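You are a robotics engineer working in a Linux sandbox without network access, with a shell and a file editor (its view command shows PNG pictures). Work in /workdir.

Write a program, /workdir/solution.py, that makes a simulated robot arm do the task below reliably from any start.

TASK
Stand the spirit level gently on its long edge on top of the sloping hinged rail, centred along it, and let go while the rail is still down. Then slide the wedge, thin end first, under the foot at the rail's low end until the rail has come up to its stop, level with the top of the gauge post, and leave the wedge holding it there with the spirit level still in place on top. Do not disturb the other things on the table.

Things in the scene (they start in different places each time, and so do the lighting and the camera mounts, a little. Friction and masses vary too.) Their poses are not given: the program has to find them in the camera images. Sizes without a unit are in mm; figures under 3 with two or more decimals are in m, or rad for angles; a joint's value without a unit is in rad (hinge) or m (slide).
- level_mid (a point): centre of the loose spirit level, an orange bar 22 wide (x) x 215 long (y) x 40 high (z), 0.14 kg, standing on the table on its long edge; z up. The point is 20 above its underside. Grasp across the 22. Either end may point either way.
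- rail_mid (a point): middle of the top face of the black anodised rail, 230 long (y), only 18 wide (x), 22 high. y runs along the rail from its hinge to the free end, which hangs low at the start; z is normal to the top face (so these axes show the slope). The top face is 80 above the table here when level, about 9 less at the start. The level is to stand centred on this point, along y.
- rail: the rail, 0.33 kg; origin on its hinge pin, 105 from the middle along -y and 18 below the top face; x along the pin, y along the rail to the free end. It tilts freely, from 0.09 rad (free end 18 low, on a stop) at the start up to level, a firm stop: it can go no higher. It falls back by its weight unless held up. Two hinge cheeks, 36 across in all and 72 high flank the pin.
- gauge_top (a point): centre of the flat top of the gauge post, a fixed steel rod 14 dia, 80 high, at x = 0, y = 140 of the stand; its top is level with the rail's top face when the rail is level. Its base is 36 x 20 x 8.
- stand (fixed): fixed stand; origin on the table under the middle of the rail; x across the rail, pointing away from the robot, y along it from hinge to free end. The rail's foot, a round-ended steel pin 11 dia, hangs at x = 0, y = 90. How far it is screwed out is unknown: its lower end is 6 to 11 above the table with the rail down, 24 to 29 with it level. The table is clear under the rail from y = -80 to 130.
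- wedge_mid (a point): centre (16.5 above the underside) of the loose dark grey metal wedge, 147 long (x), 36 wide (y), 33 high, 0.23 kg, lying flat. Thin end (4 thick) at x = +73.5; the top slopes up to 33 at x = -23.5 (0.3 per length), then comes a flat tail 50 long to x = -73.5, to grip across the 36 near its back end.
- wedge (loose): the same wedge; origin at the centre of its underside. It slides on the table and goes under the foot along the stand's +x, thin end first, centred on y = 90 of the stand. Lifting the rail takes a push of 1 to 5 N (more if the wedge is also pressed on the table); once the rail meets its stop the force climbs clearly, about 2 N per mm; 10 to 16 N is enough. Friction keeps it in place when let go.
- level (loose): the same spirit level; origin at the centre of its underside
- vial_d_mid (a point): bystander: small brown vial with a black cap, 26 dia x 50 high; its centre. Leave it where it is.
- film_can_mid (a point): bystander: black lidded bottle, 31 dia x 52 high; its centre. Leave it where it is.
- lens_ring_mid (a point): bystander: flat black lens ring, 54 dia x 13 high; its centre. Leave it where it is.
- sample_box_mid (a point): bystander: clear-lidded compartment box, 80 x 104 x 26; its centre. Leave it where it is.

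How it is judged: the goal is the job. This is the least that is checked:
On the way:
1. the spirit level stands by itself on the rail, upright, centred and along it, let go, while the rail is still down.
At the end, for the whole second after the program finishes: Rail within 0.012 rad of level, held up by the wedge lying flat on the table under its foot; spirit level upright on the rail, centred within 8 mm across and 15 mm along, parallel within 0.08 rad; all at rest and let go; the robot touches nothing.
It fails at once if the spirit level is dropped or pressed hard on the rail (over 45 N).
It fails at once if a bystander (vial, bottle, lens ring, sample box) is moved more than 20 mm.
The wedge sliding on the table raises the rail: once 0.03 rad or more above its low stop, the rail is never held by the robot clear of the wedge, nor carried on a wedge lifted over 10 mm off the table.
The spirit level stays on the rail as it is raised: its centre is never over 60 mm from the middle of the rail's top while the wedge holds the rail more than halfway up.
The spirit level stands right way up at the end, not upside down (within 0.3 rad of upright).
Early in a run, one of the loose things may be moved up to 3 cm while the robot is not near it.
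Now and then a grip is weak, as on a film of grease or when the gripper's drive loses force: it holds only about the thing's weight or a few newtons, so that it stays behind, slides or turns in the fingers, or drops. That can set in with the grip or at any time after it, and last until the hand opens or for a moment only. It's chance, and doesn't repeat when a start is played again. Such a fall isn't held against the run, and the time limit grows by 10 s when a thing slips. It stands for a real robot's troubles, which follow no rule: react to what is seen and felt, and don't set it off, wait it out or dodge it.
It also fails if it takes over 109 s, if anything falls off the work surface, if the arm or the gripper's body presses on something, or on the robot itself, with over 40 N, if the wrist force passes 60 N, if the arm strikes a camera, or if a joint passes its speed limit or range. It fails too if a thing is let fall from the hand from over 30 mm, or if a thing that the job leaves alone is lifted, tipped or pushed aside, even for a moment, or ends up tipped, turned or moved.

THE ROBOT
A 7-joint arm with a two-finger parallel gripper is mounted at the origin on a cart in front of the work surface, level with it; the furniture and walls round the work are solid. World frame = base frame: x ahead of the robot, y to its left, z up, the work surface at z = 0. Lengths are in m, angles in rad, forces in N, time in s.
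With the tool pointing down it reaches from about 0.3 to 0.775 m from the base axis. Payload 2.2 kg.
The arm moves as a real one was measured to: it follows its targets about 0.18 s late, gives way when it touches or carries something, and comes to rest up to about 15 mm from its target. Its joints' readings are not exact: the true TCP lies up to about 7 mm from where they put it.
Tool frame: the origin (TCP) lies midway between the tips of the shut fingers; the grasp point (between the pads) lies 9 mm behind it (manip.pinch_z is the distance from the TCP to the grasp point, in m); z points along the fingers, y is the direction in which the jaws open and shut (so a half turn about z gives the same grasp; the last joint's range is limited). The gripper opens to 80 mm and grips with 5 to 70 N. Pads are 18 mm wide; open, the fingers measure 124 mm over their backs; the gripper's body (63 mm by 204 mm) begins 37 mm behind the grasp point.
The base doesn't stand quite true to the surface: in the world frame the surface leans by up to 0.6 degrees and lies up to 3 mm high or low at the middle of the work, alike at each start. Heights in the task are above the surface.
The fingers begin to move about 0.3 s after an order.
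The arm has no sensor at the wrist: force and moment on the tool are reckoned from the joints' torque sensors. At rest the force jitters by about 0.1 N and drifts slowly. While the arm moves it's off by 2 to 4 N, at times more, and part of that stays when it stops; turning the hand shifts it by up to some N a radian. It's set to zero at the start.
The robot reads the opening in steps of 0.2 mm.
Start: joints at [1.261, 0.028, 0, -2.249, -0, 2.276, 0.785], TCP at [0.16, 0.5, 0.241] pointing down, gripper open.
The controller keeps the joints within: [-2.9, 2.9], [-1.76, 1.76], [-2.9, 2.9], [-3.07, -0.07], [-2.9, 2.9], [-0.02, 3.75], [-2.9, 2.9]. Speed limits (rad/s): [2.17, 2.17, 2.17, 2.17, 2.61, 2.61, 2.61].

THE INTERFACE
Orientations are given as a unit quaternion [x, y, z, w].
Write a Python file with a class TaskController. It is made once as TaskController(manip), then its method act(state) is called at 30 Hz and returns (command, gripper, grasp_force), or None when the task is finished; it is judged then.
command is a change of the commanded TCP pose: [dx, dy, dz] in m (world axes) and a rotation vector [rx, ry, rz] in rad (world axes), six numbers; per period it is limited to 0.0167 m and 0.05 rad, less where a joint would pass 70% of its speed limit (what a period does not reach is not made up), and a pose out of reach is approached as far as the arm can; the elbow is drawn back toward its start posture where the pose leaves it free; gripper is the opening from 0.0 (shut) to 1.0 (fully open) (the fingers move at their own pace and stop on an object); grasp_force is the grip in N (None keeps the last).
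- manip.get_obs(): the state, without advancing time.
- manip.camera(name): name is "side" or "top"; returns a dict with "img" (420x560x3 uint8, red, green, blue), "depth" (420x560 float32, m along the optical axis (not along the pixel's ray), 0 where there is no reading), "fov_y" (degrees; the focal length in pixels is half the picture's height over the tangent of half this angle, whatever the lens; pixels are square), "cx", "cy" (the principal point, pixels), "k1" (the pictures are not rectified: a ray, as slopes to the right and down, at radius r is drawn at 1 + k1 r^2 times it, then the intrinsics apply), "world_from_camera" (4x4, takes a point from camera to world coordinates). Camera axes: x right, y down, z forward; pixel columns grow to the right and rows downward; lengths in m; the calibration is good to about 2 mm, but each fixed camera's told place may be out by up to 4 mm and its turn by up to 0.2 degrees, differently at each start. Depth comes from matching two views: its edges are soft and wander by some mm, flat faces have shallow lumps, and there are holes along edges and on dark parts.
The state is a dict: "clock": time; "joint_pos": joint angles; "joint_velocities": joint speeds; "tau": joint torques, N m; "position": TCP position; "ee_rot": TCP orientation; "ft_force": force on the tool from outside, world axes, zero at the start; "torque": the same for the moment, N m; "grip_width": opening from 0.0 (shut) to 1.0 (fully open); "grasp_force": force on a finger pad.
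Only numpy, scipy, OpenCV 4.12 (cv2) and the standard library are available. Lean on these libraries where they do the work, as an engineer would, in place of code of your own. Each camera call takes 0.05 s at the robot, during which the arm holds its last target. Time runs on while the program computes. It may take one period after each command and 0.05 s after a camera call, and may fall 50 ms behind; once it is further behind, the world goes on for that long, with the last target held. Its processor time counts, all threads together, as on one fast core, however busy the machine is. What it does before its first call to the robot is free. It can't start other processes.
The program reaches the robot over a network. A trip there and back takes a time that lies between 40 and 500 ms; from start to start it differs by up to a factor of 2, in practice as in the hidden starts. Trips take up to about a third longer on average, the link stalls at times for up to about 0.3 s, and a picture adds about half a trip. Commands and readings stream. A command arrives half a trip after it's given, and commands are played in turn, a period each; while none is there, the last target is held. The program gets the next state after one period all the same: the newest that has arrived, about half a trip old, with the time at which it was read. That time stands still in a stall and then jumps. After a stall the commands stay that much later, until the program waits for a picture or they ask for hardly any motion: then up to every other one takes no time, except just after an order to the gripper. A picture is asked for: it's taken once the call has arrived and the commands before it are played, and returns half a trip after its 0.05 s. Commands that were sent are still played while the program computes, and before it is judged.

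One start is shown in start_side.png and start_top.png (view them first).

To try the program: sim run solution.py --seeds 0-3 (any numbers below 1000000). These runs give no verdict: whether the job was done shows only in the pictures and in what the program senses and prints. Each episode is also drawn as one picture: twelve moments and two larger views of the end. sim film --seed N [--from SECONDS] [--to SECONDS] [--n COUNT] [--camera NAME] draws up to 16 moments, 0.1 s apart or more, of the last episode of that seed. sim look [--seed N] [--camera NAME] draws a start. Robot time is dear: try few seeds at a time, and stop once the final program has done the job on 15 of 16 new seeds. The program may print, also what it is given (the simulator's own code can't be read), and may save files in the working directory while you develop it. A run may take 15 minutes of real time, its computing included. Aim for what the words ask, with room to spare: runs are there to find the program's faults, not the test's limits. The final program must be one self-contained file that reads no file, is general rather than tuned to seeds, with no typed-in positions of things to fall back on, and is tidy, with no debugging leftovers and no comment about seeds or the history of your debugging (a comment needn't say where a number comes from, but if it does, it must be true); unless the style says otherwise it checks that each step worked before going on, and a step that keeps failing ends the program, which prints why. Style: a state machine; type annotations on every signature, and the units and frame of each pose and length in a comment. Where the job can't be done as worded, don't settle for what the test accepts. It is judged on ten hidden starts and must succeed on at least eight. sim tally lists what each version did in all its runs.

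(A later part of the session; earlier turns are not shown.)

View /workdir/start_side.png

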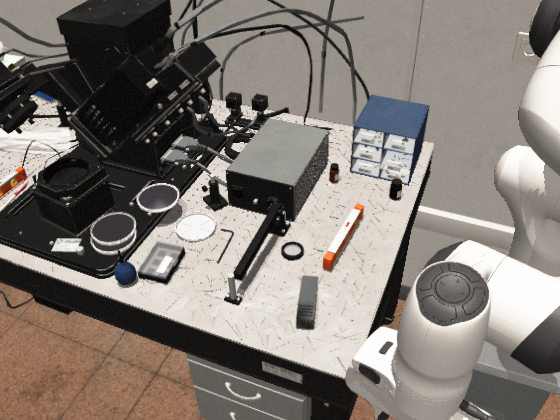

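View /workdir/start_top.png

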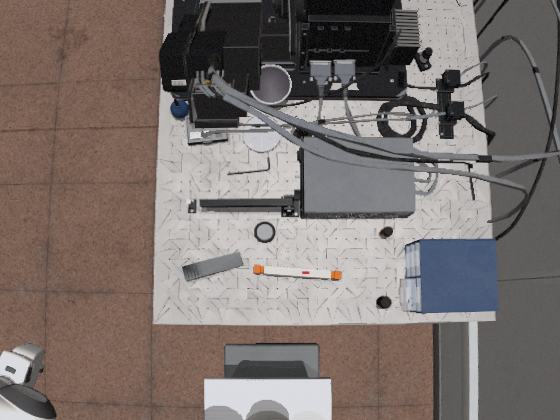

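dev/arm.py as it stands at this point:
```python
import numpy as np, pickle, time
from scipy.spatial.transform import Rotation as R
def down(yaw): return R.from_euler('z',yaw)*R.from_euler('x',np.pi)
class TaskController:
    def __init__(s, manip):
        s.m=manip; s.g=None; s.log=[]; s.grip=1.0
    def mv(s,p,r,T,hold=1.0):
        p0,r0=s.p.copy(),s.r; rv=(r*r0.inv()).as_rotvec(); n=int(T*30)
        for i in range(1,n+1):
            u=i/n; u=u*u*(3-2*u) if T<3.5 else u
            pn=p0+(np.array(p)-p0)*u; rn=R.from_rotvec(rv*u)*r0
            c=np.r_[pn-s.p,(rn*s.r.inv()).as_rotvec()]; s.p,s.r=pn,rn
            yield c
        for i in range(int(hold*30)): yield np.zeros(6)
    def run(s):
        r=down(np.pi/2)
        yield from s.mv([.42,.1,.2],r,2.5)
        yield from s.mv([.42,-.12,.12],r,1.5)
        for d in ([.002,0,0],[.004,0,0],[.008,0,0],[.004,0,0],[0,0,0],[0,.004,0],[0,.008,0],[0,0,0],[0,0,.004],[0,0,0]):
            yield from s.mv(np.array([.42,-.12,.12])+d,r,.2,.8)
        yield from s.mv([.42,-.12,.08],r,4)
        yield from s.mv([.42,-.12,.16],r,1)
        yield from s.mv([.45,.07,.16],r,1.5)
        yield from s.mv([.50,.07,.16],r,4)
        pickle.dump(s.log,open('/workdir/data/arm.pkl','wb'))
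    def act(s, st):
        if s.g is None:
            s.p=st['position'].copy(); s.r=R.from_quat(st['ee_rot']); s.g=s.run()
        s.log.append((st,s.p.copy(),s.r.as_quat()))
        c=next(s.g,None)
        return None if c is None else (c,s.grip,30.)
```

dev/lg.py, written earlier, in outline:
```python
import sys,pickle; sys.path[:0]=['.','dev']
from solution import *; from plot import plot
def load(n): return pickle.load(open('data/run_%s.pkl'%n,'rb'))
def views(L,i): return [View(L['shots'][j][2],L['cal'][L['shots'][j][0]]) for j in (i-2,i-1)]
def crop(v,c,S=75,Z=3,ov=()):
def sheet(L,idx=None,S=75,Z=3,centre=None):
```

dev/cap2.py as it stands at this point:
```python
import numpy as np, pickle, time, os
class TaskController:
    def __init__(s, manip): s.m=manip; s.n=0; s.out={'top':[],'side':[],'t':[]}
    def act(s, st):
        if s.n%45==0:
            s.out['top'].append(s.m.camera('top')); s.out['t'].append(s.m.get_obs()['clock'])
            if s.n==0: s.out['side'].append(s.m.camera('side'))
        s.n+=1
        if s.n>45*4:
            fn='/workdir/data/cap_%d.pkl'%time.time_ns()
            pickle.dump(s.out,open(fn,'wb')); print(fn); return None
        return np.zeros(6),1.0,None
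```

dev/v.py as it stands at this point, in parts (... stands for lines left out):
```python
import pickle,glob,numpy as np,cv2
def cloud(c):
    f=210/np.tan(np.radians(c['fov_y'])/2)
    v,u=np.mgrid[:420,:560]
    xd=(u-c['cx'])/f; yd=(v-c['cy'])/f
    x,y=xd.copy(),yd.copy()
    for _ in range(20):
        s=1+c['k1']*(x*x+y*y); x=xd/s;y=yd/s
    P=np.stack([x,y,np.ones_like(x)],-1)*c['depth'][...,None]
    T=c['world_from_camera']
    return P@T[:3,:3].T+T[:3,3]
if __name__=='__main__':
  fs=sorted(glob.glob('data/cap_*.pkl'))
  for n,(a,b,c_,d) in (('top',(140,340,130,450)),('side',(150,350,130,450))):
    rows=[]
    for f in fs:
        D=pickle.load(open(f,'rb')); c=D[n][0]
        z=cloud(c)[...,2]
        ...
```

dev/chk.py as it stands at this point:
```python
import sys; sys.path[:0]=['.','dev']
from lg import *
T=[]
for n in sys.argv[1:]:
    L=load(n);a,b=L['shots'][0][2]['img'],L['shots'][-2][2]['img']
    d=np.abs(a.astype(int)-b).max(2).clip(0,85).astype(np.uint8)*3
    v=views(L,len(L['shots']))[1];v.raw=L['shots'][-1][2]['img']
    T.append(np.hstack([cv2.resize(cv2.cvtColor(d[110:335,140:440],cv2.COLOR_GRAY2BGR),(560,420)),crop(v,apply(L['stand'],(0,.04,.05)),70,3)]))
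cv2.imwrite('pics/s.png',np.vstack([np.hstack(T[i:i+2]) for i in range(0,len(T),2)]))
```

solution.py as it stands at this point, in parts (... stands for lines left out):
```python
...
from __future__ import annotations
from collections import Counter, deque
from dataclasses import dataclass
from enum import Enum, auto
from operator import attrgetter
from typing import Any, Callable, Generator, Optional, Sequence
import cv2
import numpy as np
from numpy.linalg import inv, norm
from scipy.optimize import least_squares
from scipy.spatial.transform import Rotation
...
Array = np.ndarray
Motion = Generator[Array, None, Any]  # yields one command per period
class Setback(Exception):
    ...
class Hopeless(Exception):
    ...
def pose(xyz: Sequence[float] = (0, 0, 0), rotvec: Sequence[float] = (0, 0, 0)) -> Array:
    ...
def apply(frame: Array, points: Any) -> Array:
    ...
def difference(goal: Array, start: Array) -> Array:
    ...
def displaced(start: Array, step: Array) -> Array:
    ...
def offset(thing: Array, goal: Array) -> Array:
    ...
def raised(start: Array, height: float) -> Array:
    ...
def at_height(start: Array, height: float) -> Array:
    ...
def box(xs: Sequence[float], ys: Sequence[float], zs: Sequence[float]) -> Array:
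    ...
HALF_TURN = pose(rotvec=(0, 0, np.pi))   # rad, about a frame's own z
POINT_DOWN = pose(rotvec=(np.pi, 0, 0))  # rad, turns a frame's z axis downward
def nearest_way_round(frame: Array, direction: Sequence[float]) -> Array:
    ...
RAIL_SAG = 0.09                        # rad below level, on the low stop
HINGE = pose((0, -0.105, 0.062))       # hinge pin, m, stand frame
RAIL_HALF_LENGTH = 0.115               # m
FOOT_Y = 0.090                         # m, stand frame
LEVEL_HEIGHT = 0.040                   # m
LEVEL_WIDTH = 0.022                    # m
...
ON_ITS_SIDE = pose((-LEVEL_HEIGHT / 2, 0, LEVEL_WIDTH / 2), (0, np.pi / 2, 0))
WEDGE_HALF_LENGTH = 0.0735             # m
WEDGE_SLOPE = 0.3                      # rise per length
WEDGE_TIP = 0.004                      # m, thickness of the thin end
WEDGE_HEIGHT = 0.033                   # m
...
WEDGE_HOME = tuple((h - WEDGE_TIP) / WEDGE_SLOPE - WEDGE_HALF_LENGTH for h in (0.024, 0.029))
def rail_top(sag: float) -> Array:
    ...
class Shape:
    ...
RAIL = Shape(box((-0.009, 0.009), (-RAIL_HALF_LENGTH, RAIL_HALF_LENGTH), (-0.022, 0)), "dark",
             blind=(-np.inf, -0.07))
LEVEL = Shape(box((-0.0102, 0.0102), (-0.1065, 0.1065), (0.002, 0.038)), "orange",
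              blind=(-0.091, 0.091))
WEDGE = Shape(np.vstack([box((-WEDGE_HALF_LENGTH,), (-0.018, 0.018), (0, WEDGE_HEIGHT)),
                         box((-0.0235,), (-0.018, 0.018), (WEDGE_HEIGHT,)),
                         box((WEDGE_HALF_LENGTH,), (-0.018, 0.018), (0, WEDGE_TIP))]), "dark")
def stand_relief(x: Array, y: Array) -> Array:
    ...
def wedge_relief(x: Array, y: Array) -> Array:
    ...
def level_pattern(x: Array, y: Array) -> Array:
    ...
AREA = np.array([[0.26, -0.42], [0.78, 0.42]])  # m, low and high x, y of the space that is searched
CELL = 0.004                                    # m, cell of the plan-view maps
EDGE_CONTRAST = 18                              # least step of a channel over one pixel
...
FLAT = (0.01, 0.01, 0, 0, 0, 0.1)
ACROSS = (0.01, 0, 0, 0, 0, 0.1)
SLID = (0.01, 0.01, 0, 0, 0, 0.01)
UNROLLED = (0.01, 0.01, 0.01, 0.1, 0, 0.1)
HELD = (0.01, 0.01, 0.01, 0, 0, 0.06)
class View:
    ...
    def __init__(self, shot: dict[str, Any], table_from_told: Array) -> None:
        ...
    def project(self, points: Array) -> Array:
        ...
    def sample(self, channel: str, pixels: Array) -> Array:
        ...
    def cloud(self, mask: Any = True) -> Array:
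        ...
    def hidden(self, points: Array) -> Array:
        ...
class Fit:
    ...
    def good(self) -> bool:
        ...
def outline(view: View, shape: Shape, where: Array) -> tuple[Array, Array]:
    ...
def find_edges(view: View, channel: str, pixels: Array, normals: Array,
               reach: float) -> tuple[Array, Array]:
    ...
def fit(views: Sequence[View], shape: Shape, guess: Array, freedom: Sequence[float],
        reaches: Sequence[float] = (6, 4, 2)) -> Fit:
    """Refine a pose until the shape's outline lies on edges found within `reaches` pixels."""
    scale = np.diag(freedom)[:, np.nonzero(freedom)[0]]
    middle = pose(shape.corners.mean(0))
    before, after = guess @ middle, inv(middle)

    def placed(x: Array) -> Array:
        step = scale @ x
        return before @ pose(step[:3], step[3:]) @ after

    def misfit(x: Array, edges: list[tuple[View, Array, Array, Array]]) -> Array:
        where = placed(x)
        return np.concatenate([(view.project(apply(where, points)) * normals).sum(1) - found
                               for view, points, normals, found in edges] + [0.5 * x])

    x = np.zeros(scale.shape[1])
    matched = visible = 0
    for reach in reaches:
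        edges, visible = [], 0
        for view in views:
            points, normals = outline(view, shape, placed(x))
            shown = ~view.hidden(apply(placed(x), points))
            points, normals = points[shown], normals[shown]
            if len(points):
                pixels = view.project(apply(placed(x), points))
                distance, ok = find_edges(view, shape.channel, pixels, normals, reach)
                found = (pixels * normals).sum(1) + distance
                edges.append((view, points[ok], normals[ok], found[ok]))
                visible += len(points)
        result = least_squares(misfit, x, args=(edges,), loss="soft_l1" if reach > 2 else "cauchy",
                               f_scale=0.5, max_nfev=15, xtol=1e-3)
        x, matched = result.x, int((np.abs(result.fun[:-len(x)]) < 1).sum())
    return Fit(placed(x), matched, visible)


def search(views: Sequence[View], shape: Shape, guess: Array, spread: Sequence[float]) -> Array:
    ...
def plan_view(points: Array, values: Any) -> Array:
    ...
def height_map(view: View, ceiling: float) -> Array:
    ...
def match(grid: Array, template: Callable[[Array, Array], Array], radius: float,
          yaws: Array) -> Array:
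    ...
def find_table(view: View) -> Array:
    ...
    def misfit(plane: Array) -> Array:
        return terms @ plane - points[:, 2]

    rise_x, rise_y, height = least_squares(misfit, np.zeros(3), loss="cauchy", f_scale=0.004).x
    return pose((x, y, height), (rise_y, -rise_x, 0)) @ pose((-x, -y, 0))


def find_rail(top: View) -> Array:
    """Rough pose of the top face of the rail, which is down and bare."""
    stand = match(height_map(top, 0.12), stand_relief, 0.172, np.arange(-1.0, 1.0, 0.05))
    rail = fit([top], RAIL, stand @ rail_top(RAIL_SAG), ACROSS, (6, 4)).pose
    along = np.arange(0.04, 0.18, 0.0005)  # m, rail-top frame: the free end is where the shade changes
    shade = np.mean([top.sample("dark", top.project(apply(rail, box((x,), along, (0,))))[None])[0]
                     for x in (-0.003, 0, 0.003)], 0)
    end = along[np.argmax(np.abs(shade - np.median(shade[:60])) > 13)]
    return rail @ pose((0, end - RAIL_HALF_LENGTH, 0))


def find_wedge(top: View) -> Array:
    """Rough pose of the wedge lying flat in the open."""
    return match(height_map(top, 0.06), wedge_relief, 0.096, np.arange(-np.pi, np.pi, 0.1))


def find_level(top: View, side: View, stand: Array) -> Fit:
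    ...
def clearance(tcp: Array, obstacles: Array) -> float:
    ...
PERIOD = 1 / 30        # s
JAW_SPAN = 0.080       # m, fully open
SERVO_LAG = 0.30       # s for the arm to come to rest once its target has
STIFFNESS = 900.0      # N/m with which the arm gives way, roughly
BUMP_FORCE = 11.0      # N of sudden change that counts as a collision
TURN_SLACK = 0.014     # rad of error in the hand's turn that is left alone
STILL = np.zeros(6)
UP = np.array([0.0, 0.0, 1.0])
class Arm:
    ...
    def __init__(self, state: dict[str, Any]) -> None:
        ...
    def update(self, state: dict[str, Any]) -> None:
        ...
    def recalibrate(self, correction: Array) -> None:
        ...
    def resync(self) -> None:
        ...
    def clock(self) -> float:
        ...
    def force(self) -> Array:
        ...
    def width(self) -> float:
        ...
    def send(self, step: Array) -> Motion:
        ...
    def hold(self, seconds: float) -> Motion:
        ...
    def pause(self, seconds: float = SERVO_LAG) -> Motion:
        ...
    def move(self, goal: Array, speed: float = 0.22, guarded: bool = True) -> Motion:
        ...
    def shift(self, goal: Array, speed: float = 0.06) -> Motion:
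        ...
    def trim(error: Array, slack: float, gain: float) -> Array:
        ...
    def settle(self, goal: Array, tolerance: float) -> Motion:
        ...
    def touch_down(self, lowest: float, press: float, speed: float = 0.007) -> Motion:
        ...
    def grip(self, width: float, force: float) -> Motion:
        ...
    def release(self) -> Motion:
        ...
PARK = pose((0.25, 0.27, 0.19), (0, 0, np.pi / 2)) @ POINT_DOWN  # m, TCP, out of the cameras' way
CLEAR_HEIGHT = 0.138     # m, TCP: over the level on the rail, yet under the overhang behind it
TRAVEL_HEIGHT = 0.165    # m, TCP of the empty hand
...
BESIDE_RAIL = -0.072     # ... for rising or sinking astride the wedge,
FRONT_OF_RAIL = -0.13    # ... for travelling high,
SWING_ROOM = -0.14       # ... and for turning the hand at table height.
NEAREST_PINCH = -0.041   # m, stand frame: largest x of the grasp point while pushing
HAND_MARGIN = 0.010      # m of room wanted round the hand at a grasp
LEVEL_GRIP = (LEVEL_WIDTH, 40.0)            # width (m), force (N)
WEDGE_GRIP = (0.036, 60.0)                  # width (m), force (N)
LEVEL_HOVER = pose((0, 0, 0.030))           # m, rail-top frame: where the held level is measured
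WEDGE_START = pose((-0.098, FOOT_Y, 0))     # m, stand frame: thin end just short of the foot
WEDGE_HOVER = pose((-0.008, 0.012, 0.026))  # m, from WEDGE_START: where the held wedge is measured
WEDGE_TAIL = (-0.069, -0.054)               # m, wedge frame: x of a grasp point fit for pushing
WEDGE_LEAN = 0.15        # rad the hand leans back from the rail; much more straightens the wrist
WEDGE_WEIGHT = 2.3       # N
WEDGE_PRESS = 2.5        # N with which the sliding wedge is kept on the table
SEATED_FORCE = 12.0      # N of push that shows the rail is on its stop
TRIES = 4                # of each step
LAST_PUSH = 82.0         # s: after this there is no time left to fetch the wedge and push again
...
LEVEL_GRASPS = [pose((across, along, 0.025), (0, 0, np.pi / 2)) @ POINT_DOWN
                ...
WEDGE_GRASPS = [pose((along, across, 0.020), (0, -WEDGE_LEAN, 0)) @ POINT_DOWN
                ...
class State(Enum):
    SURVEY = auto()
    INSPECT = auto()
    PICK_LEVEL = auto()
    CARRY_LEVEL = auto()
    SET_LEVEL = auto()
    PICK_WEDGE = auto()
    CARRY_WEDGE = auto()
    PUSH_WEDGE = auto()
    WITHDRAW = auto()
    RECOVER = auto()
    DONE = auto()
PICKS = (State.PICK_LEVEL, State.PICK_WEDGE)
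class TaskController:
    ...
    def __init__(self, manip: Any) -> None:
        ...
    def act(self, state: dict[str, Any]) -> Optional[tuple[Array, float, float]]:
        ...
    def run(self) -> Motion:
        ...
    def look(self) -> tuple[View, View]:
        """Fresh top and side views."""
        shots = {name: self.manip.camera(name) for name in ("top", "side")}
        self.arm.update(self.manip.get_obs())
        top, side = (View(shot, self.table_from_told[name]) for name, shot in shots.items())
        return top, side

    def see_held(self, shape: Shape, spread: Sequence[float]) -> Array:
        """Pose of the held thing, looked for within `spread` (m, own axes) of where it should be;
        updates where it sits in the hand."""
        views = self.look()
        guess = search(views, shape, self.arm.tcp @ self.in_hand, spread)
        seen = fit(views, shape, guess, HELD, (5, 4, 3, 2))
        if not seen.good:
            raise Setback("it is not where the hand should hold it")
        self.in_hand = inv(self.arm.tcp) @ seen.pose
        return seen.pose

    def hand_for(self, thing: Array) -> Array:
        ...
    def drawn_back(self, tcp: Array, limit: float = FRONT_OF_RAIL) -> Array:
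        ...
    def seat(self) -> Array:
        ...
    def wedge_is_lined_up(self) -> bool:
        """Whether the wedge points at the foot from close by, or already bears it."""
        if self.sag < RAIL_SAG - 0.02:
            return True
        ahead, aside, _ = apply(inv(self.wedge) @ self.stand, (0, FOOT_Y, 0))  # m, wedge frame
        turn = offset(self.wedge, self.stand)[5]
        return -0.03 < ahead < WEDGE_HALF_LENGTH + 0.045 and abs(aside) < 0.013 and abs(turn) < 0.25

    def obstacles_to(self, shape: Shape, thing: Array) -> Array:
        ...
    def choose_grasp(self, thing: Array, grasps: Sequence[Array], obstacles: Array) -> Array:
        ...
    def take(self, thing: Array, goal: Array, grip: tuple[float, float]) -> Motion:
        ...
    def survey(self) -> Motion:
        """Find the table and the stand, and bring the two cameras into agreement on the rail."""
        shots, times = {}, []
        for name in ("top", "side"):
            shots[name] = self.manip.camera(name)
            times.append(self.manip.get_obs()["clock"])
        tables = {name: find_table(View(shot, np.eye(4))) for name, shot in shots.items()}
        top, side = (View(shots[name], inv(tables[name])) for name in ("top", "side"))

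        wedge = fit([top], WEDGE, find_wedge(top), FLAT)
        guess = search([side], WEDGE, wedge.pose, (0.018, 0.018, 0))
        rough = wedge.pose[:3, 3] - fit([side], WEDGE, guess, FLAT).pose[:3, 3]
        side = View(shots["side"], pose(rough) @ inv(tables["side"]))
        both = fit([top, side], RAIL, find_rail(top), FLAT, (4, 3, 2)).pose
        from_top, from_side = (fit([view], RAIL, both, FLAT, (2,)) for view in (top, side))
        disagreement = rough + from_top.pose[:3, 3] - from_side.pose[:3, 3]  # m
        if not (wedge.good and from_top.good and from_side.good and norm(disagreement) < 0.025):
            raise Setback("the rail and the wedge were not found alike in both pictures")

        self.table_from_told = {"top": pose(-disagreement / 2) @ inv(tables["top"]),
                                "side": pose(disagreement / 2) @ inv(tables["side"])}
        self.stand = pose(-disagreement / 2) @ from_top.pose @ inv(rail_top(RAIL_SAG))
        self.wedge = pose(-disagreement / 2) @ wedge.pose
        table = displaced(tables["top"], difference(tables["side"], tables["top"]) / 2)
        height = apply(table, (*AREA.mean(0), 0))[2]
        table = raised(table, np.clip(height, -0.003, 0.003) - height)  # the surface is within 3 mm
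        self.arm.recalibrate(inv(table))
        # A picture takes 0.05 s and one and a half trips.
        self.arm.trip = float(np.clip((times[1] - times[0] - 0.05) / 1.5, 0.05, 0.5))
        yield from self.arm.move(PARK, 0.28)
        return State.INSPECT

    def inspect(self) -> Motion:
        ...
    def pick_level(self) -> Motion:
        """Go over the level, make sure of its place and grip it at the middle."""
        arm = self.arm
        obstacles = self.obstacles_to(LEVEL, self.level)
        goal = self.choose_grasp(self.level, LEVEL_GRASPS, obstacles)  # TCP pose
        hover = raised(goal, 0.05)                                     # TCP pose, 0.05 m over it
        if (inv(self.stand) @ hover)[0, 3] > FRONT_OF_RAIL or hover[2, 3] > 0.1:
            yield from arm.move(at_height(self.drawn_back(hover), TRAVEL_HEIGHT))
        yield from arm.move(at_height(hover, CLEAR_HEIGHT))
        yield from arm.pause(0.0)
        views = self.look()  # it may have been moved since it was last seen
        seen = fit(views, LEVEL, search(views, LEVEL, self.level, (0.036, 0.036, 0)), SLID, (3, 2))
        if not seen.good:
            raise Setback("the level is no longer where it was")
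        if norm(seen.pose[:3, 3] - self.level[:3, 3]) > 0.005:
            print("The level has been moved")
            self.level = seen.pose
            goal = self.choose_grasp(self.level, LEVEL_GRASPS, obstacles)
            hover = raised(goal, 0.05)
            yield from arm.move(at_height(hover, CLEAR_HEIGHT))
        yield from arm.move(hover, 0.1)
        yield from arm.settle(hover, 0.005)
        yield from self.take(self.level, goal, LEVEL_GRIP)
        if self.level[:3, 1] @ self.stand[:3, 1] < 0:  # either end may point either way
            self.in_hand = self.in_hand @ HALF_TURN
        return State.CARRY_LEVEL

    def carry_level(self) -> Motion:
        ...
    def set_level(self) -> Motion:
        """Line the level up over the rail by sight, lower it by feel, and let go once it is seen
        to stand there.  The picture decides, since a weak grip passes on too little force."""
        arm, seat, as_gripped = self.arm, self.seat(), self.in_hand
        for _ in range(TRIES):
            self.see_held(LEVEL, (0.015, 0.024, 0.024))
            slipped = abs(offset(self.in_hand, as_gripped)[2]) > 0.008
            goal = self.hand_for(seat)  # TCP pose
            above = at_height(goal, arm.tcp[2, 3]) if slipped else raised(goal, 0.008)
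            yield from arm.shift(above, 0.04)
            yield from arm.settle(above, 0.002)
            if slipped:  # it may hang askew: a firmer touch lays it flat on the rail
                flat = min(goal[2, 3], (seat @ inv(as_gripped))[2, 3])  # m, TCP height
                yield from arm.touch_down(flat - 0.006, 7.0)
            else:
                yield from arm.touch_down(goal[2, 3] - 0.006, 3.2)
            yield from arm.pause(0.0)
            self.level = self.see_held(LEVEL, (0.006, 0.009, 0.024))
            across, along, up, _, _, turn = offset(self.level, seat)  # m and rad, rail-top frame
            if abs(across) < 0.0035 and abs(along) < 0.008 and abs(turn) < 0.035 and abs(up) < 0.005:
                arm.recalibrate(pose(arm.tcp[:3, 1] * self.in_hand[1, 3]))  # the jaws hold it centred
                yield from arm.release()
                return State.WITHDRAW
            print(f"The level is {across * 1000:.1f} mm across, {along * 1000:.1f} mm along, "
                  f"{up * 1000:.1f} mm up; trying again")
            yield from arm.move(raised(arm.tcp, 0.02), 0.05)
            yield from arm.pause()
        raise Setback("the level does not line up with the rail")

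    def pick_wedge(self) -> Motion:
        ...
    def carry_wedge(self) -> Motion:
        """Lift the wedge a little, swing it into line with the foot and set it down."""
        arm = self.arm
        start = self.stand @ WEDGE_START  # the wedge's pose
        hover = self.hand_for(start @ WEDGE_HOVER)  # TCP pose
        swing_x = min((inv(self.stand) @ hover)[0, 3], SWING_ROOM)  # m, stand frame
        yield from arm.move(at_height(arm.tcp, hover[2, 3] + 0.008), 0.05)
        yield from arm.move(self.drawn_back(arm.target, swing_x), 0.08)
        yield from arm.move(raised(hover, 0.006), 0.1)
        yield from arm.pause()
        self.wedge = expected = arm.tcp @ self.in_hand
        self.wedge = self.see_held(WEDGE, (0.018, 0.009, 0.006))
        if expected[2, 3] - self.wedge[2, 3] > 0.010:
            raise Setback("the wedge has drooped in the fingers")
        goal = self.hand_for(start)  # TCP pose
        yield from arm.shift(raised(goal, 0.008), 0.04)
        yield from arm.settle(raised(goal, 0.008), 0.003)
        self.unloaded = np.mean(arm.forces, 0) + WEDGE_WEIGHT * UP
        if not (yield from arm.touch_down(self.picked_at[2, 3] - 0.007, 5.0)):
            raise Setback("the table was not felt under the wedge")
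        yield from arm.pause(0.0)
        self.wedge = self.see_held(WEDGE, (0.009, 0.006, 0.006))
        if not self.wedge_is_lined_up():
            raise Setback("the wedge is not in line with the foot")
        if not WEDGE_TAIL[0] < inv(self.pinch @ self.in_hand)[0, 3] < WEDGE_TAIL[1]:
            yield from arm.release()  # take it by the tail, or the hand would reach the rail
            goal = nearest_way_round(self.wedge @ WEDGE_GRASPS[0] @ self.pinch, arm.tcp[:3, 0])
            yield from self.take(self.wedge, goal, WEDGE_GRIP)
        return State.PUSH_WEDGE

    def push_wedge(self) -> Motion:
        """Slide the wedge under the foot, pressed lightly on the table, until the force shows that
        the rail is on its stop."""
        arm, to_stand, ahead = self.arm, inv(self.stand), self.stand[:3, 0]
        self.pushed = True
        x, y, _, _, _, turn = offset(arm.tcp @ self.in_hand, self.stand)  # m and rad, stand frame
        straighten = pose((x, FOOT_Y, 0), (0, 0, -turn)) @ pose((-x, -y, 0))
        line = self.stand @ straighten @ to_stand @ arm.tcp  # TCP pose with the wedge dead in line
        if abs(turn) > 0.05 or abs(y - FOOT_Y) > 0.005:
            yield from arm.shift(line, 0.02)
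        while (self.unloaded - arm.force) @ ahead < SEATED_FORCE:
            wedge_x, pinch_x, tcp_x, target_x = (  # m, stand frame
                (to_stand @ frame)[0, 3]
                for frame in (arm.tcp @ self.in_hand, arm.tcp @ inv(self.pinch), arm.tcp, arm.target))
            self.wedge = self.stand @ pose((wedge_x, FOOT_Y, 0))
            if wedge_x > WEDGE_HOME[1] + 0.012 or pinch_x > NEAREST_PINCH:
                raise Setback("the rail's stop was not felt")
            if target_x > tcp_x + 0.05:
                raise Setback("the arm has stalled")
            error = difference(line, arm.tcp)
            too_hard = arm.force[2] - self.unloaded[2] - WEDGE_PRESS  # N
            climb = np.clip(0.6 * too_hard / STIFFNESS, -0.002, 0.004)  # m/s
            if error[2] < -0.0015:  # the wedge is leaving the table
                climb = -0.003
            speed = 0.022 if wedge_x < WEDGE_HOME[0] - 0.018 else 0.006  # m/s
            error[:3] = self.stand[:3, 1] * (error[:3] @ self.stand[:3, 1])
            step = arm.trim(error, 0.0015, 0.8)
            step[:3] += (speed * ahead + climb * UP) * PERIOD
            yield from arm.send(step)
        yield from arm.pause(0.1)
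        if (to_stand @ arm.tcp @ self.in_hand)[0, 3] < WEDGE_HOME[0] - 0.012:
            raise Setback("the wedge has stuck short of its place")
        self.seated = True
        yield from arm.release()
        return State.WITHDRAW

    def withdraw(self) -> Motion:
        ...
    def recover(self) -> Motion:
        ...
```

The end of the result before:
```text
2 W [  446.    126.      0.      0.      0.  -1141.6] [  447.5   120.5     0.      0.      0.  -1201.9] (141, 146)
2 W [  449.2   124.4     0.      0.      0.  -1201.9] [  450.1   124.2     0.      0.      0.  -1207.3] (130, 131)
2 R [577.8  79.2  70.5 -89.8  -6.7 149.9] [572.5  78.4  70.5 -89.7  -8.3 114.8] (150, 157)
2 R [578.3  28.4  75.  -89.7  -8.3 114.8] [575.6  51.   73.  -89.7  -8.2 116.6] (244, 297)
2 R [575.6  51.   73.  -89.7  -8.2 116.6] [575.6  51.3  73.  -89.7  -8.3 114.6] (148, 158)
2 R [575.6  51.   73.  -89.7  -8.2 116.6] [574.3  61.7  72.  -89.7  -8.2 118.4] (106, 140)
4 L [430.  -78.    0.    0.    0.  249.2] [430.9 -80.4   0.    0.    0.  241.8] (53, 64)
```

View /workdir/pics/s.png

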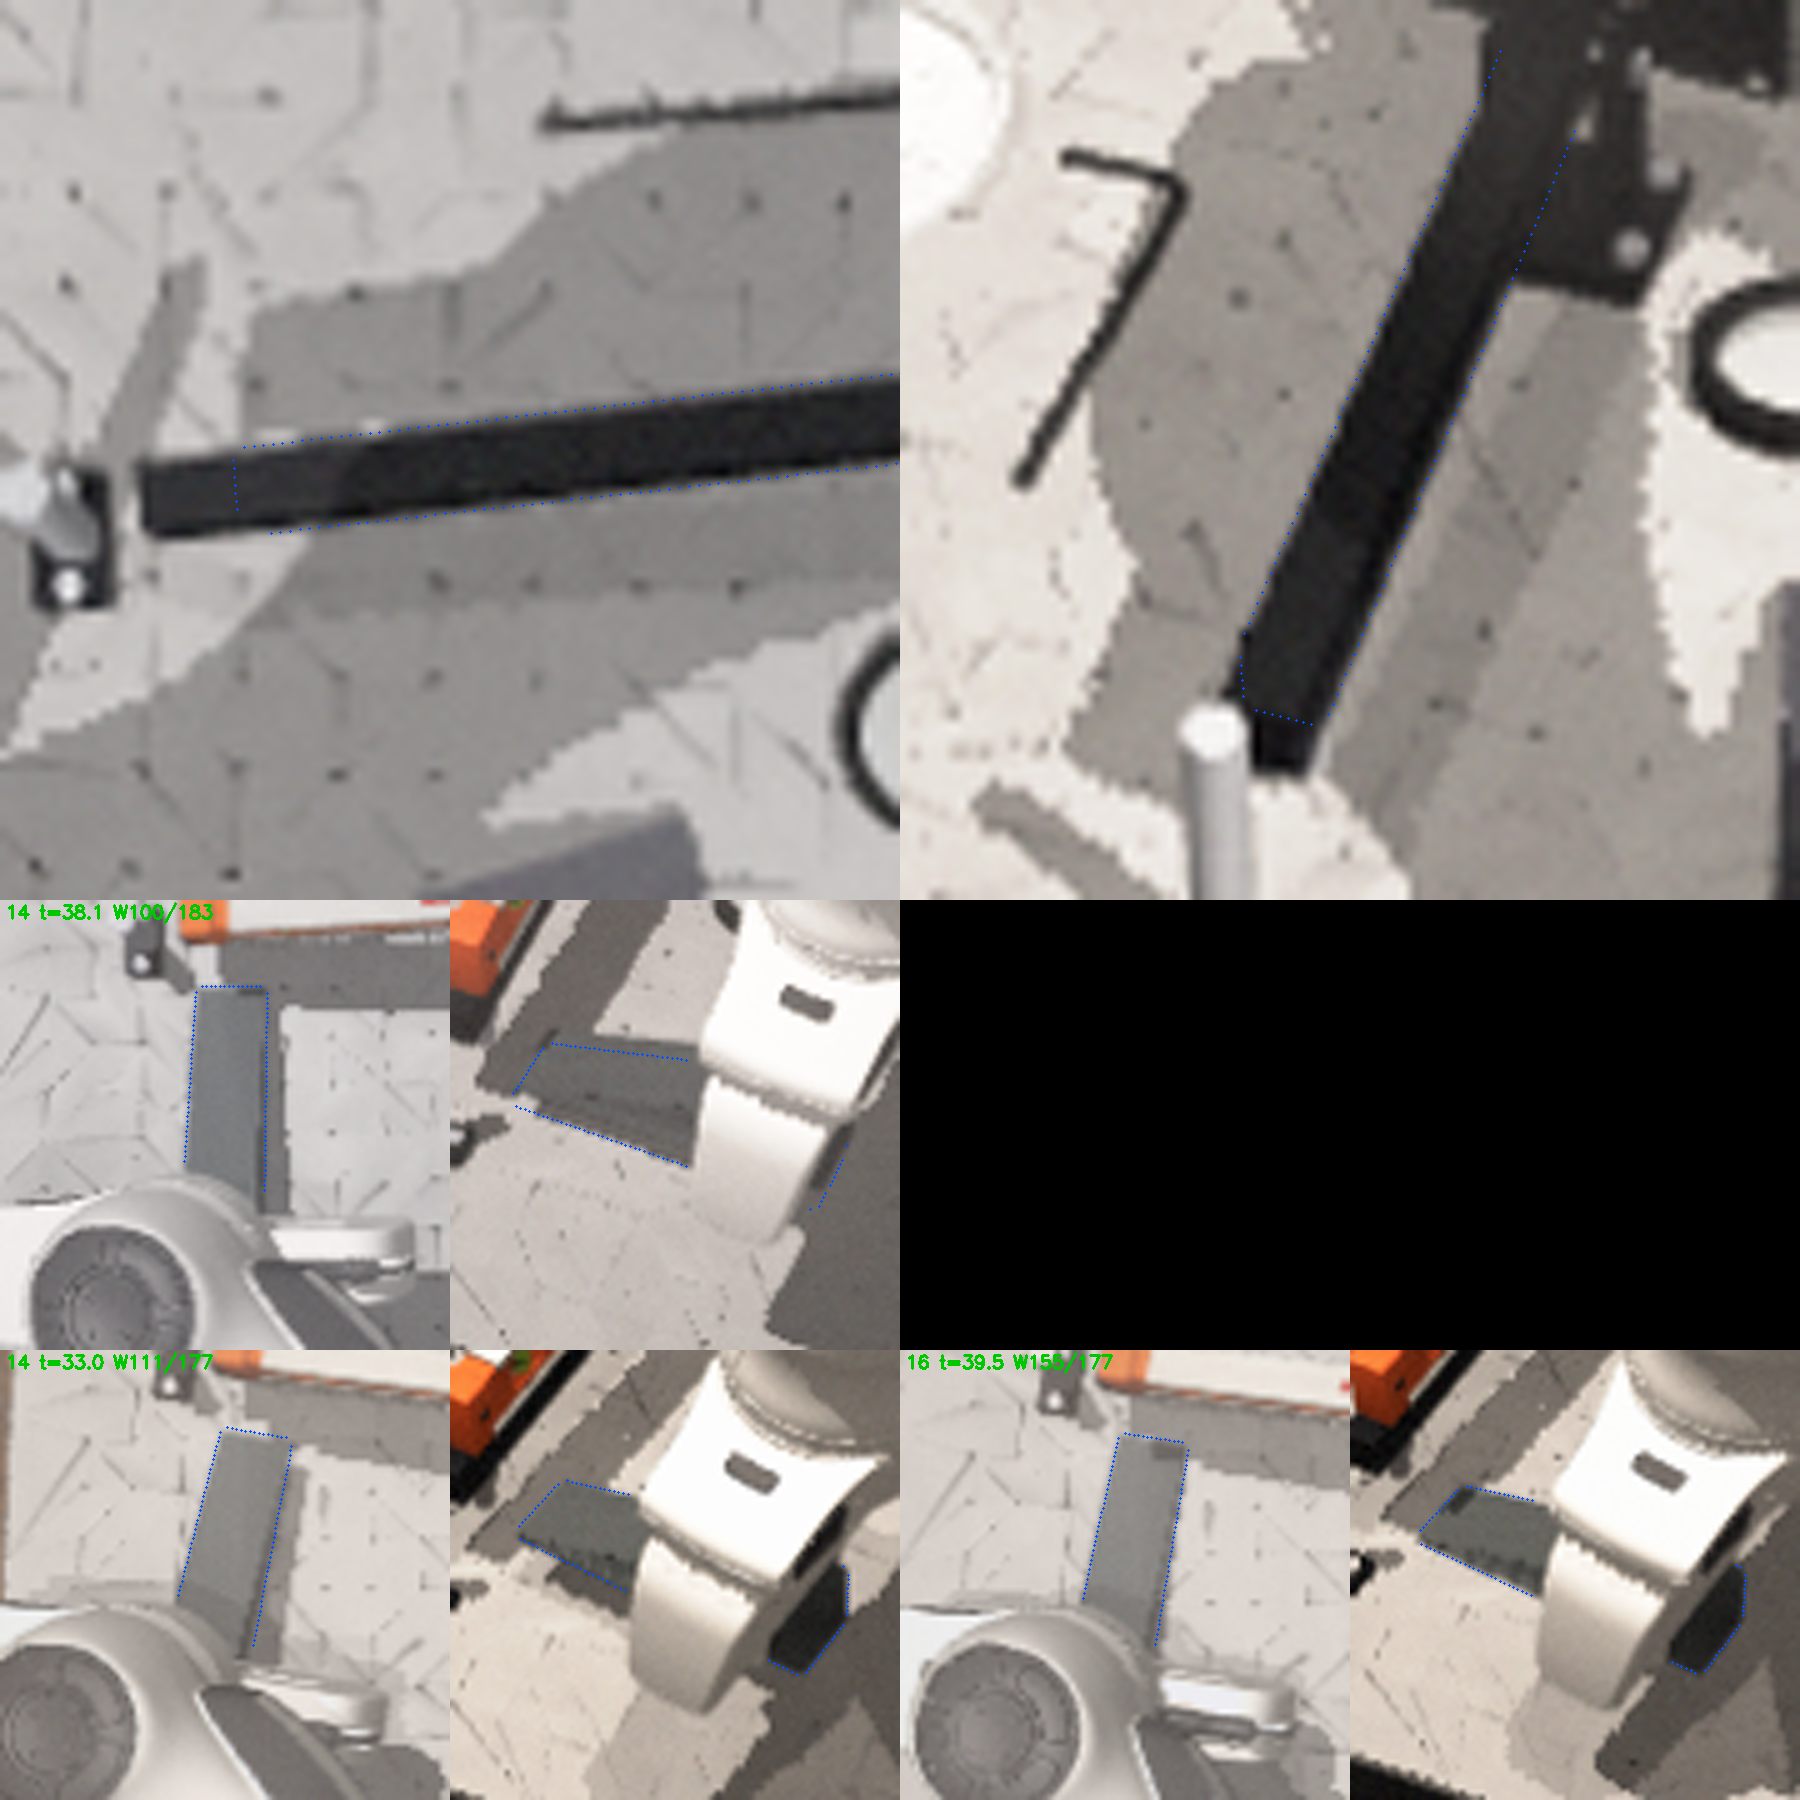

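```bash
cd /workdir; python3 - <<'E'
exec(open('/workdir/dev/ed.py').read())
between("def find_rail(","def find_wedge(",'''def find_rail(top: View, side: View) -> Array:
    """Pose of the top face of the rail, which is down and bare."""
    stand = match(height_map(top, 0.12), stand_relief, 0.172, np.arange(-1.0, 1.0, 0.05))
    lined_up = fit([top], RAIL, stand @ rail_top(RAIL_SAG), ACROSS, (6, 4)).pose
    # Slide it along the stand, not along its own slope, until the free end fits too.
    guess = search([top, side], RAIL, lined_up, (0.003, 0.045, 0))
    return fit([top, side], RAIL, at_height(guess, lined_up[2, 3]), FLAT, (3, 2)).pose


''')
rep("    # Slide it along the stand, not along its own slope, until the free end fits too.\n","    # Slide it lengthwise until the free end fits too, which the height map shows only roughly.\n")
rep('''        both = fit([top, side], RAIL, find_rail(top), FLAT, (4, 3, 2)).pose
        from_top, from_side = (fit([view], RAIL, both, FLAT, (2,)) for view in (top, side))
''','''        rail = find_rail(top, side)
        from_top, from_side = (fit([view], RAIL, rail, SNUG, (2,)) for view in (top, side))
''')
rep("SLID = ","SNUG = (0.005, 0.002, 0, 0, 0, 0.02)\nSLID = ")
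# fits that are FLAT must slide level with the table
rep('''    middle = pose(shape.corners.mean(0))
''','''    middle = pose(shape.corners.mean(0))
''')
rep("def see_held(self, shape: Shape, spread: Sequence[float]) -> Array:","def see_held(self, shape: Shape, spread: Sequence[float]) -> Array:")
between("        for _ in range(TRIES):\n            self.see_held(LEVEL","            yield from arm.pause(0.0)\n            self.level",'''        for attempt in range(TRIES - 1):
            self.see_held(LEVEL, (0.015, 0.024, 0.024))
            goal = self.hand_for(seat)  # TCP pose
            # If it has slipped it may hang askew: then a longer, firmer touch lays it flat.
            doubtful = attempt > 0 or abs(offset(self.in_hand, as_gripped)[2]) > 0.008
            above = at_height(goal, arm.tcp[2, 3]) if doubtful else raised(goal, 0.008)
            lowest = min(goal[2, 3], (seat @ inv(as_gripped))[2, 3]) - 0.006  # m, TCP height
            yield from arm.shift(above, 0.04)
            yield from arm.settle(above, 0.002)
            felt = yield from arm.touch_down(lowest, 6.0 if doubtful else 3.2)
''')
rep('''            if abs(across) < 0.0035 and abs(along) < 0.008 and abs(turn) < 0.035 and abs(up) < 0.005:
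''','''            standing = abs(up) < 0.005 or (felt and doubtful and abs(up) < 0.009)
            if standing and abs(across) < 0.0035 and abs(along) < 0.008 and abs(turn) < 0.035:
''')
between('        hover = self.hand_for(start @ WEDGE_HOVER)','        if not self.wedge_is_lined_up():\n            raise','''        goal, hover = self.hand_for(start), self.hand_for(start @ WEDGE_HOVER)  # TCP poses
        swing_x = min((inv(self.stand) @ hover)[0, 3], SWING_ROOM)  # m, stand frame
        yield from arm.move(at_height(arm.tcp, hover[2, 3] + 0.002), 0.05)
        yield from arm.move(self.drawn_back(arm.target, swing_x), 0.08)
        yield from arm.move(hover, 0.1)
        self.wedge = start
        yield from arm.move(raised(goal, 0.012), 0.04)
        yield from arm.settle(raised(goal, 0.009), 0.003)
        self.unloaded = np.mean(arm.forces, 0) + WEDGE_WEIGHT * UP
        resting = self.picked_at[2, 3]  # m, height of the TCP with the wedge flat on the table
        felt = yield from arm.touch_down(resting - 0.007, 5.0)
        if not felt or arm.tcp[2, 3] > resting + 0.006:
            raise Setback("the wedge has shifted in the fingers")
        yield from arm.pause(0.0)
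        self.wedge = self.see_held(WEDGE, (0.009, 0.012, 0))
''')
rep("WEDGE_HOVER = pose((-0.008, 0.012, 0.026))  # m, from WEDGE_START: where the held wedge is measured",
    "WEDGE_HOVER = pose((-0.008, 0.012, 0.032))  # m, from WEDGE_START: where the wedge is swung to")
rep("if abs(turn) > 0.05 or abs(y - FOOT_Y) > 0.005:","if abs(turn) > 0.03 or abs(y - FOOT_Y) > 0.004:")
rep('''        return -0.03 < ahead < WEDGE_HALF_LENGTH + 0.045 and abs(aside) < 0.013 and abs(turn) < 0.25''',
'''        leeway = 0.013 if ahead < WEDGE_HALF_LENGTH + 0.01 else 0.025  # m; it can still be steered
        return -0.03 < ahead < WEDGE_HALF_LENGTH + 0.045 and abs(aside) < leeway and abs(turn) < 0.25''')
save()
E
cat > dev/cap3.py <<'E'
import pickle,time
class TaskController:
    def __init__(s, m): s.m=m
    def act(s, st):
        pickle.dump({n:[s.m.camera(n)] for n in('top','side')},open('/workdir/data/cap_%d.pkl'%time.time_ns(),'wb'))
E
sim run dev/cap3.py --seeds 200-231 | tail -1
cat > dev/surv.py <<'E'
import sys,glob,pickle,time; sys.path[:0]=['.','dev']
import solution as S
from lg import *
st=pickle.load(open(sorted(glob.glob('data/cap_*.pkl'))[0],'rb'))['st']
F=[];_f=S.fit
def ff(*a): r=_f(*a);F.append(r);return r
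S.fit=ff;seen=set();T=[]
for f in sorted(glob.glob('data/*_*.pkl')):
    D=pickle.load(open(f,'rb'))
    if 'shots' in D: D={n:[c] for n,_,c in D['shots'][:2]}
    key=round(D['top'][0]['world_from_camera'][0,3],6)
    if key in seen: continue
    seen.add(key)
    class M:
        pinch_z=.0088
        def get_obs(s): return st
        def camera(s,n): return D[n][0]
    c=TaskController(M());F.clear()
    try: next(c.survey())
    except Setback as e: print(f,'FAIL',[(x.matched,x.visible) for x in F]);continue
    d=(F[-2].pose-F[-1].pose)[:2,3]*1000;r=[x.matched/x.visible for x in (F[0],F[1],F[-2],F[-1])]
    V=c.look();L=find_level(*V,c.stand);U=_f(V,LEVEL,L.pose,(.01,.01,.01,0,0,.1))
    T.append((abs(d).max(),V,D,c.stand))
    print(f[-12:-4],'rail-wedge',d,'ratios %.2f %.2f %.2f %.2f'%tuple(r),'level %.2f z %.1f %.1f'%(L.matched/L.visible,L.pose[2,3]*1e3,U.pose[2,3]*1e3))
ims=[]
for _,V,D,s in T:
    V[0].raw=D['top'][0]['img'];R=s@rail_top(.09);ims.append(crop(V[0],apply(R,(0,.11,0)),18,5,[(RAIL,R)]))
while len(ims)%10: ims.append(ims[0]*0)
cv2.imwrite('pics/s.png',np.vstack([np.hstack(ims[i:i+10]) for i in range(0,len(ims),10)]))
E
OMP_NUM_THREADS=1 python3 dev/surv.py
```

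View /workdir/pics/s.png

```text
32 run
71954668 rail-wedge [-0.8 -0.6] ratios 1.00 0.98 0.98 0.93 level 0.98 z 0.0 1.2
02761742 rail-wedge [-0.2 -0.3] ratios 0.98 1.00 0.97 0.93 level 1.00 z 0.0 0.9
88897239 rail-wedge [-0.4  0.2] ratios 0.99 1.00 0.85 0.92 level 1.00 z 0.0 -0.6
58383559 rail-wedge [0.5 0.7] ratios 0.71 0.92 1.00 0.87 level 0.99 z 0.0 -0.0
48869377 rail-wedge [-0.1 -1.9] ratios 0.99 1.00 1.00 0.88 level 0.99 z 0.0 2.0
77582132 rail-wedge [-0.8  0.3] ratios 0.99 0.95 0.99 0.93 level 0.94 z 0.0 0.6
17468116 rail-wedge [-0.3  0.3] ratios 0.96 1.00 0.97 0.87 level 1.00 z 0.0 -0.0
16079482 rail-wedge [0.1 0.7] ratios 0.97 0.99 1.00 0.88 level 0.95 z 0.0 -0.9
24828932 rail-wedge [-0.2 -1.8] ratios 0.90 0.99 1.00 0.89 level 0.89 z 0.0 2.6
81257926 rail-wedge [0.5 0.7] ratios 0.99 1.00 0.94 0.92 level 0.98 z 0.0 -1.3
66413742 rail-wedge [-0.9  0.1] ratios 0.97 0.85 1.00 0.88 level 1.00 z 0.0 0.7
41143012 rail-wedge [ 0.8 -1.8] ratios 0.73 0.99 1.00 0.93 level 0.95 z 0.0 0.7
26783816 rail-wedge [-0.1 -0.7] ratios 0.99 1.00 1.00 0.93 level 0.96 z 0.0 1.7
89479478 rail-wedge [-1.2 -0.5] ratios 0.95 1.00 1.00 0.86 level 0.98 z 0.0 2.0
84044932 rail-wedge [-0.1  0.7] ratios 0.99 1.00 1.00 0.87 level 1.00 z 0.0 -0.5
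22385909 rail-wedge [ 1.4 -0.7] ratios 0.82 0.81 1.00 0.88 level 0.99 z 0.0 -0.9
44080969 rail-wedge [ 1.5 -0.1] ratios 1.00 0.95 1.00 0.92 level 0.97 z 0.0 -0.8
92634759 rail-wedge [ 1.6 -0.3] ratios 1.00 1.00 1.00 0.92 level 0.97 z 0.0 -0.9
10793787 rail-wedge [ 0.7 -1.9] ratios 0.89 0.93 1.00 0.93 level 1.00 z 0.0 0.8
24842815 rail-wedge [-0.3 -1.2] ratios 0.84 0.93 1.00 0.92 level 0.98 z 0.0 1.3
60344907 rail-wedge [0.4 0.1] ratios 0.92 1.00 1.00 0.92 level 0.96 z 0.0 -0.5
29010601 rail-wedge [ 1.5 -0.4] ratios 0.94 1.00 1.00 0.91 level 0.99 z 0.0 -0.1
64114549 rail-wedge [-0.7 -0.7] ratios 0.99 1.00 1.00 0.92 level 1.00 z 0.0 1.0
35008081 rail-wedge [ 0.1 -1.5] ratios 0.76 0.97 1.00 0.93 level 0.99 z 0.0 0.6
52835725 rail-wedge [ 0.2 -0.2] ratios 0.99 1.00 1.00 0.92 level 0.91 z 0.0 0.4
53929537 rail-wedge [ 0.1 -0.7] ratios 0.86 0.99 1.00 0.87 level 1.00 z 0.0 0.1
17205491 rail-wedge [-0.1 -1.1] ratios 0.96 1.00 0.83 0.90 level 0.98 z 0.0 -1.1
43605271 rail-wedge [ 0.6 -0.7] ratios 1.00 1.00 1.00 0.92 level 0.94 z 0.0 -0.4
48832159 rail-wedge [-0.1  0. ] ratios 0.97 0.99 1.00 0.91 level 0.98 z 0.0 0.9
41585354 rail-wedge [ 0.1 -0.7] ratios 0.82 0.59 1.00 0.93 level 0.92 z 0.0 0.5
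87933562 rail-wedge [ 1.7 -1.2] ratios 0.94 1.00 1.00 0.87 level 0.99 z 0.0 -1.3
76732687 rail-wedge [-0.3 -0.4] ratios 0.99 1.00 1.00 0.92 level 1.00 z 0.0 0.7
61767306 rail-wedge [ 0.  -0.7] ratios 0.75 0.98 1.00 0.92 level 1.00 z 0.0 1.8
20159500 rail-wedge [ 0.6 -0.4] ratios 0.77 0.99 1.00 0.86 level 0.94 z 0.0 0.1
32487002 rail-wedge [ 0.4 -1.1] ratios 0.81 0.90 0.99 0.91 level 1.00 z 0.0 1.5
94034634 rail-wedge [-0.8 -1.7] ratios 0.97 1.00 1.00 0.91 level 1.00 z 0.0 1.7
32639800 rail-wedge [1.2 1.1] ratios 0.99 1.00 1.00 0.92 level 1.00 z 0.0 -2.3
99299183 rail-wedge [-0.2 -1.5] ratios 0.96 0.98 1.00 0.92 level 1.00 z 0.0 1.3
73613186 rail-wedge [ 0.8 -0.9] ratios 0.73 0.99 1.00 0.93 level 0.99 z 0.0 0.4
63387464 rail-wedge [-1.4 -0.9] ratios 1.00 1.00 0.97 0.92 level 0.99 z 0.0 1.6
19737715 rail-wedge [ 1.4 -0. ] ratios 0.79 1.00 0.99 0.87 level 0.98 z 0.0 0.0
36874101 rail-wedge [ 0.4 -0.7] ratios 0.79 0.78 1.00 0.88 level 0.97 z 0.0 0.8
13196578 rail-wedge [ 1.1 -0.5] ratios 0.72 0.71 1.00 0.92 level 0.93 z 0.0 0.2
97371549 rail-wedge [ 0.6 -0.9] ratios 0.88 1.00 1.00 0.93 level 0.98 z 0.0 -0.5
04492355 rail-wedge [ 0.7 -0.2] ratios 0.86 1.00 0.96 0.84 level 1.00 z 0.0 0.1
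09638139 rail-wedge [-0.6 -1. ] ratios 0.76 0.99 0.99 0.93 level 0.99 z 0.0 1.3
_1567660 rail-wedge [ 0.4 -1.3] ratios 0.97 0.99 1.00 0.85 level 1.00 z 0.0 1.6
91257853 rail-wedge [-0.3 -1.7] ratios 0.86 1.00 0.99 0.87 level 1.00 z 0.0 1.1
92787925 rail-wedge [ 0.1 -2.6] ratios 0.88 0.99 1.00 0.92 level 0.98 z 0.0 1.7
94524507 rail-wedge [-1.6 -0.7] ratios 0.95 1.00 1.00 0.92 level 1.00 z 0.0 -0.5
11185531 rail-wedge [-0.  -0.5] ratios 0.66 1.00 0.99 0.92 level 0.99 z 0.0 -0.4
56401007 rail-wedge [-0.5  0.8] ratios 0.95 0.95 0.97 0.92 level 0.99 z 0.0 -0.0
60008380 rail-wedge [ 1.2 -0.4] ratios 0.75 1.00 1.00 0.90 level 0.97 z 0.0 0.3
73245871 rail-wedge [ 0.5 -0.4] ratios 0.99 1.00 1.00 0.86 level 0.98 z 0.0 0.2
76339991 rail-wedge [ 0.7 -0.3] ratios 0.82 0.99 1.00 0.91 level 1.00 z 0.0 0.5
07878367 rail-wedge [-0.2 -0.5] ratios 0.66 0.96 1.00 0.92 level 0.98 z 0.0 -0.5
86812888 rail-wedge [ 0.6 -0.8] ratios 0.76 0.97 1.00 0.90 level 0.98 z 0.0 1.1
87320329 rail-wedge [-0.9  0.1] ratios 0.99 1.00 1.00 0.93 level 0.91 z 0.0 1.4
53039314 rail-wedge [ 0.5 -1. ] ratios 0.93 1.00 1.00 0.92 level 1.00 z 0.0 1.4
49819791 rail-wedge [-0.5 -0.2] ratios 0.85 1.00 0.92 0.92 level 0.97 z 0.0 1.0
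_7784292 rail-wedge [ 0.4 -1.3] ratios 0.81 0.90 1.00 0.91 level 0.98 z 0.0 0.1
99391375 rail-wedge [ 0.6 -0.4] ratios 0.97 0.90 0.97 0.92 level 0.98 z 0.0 0.4
```

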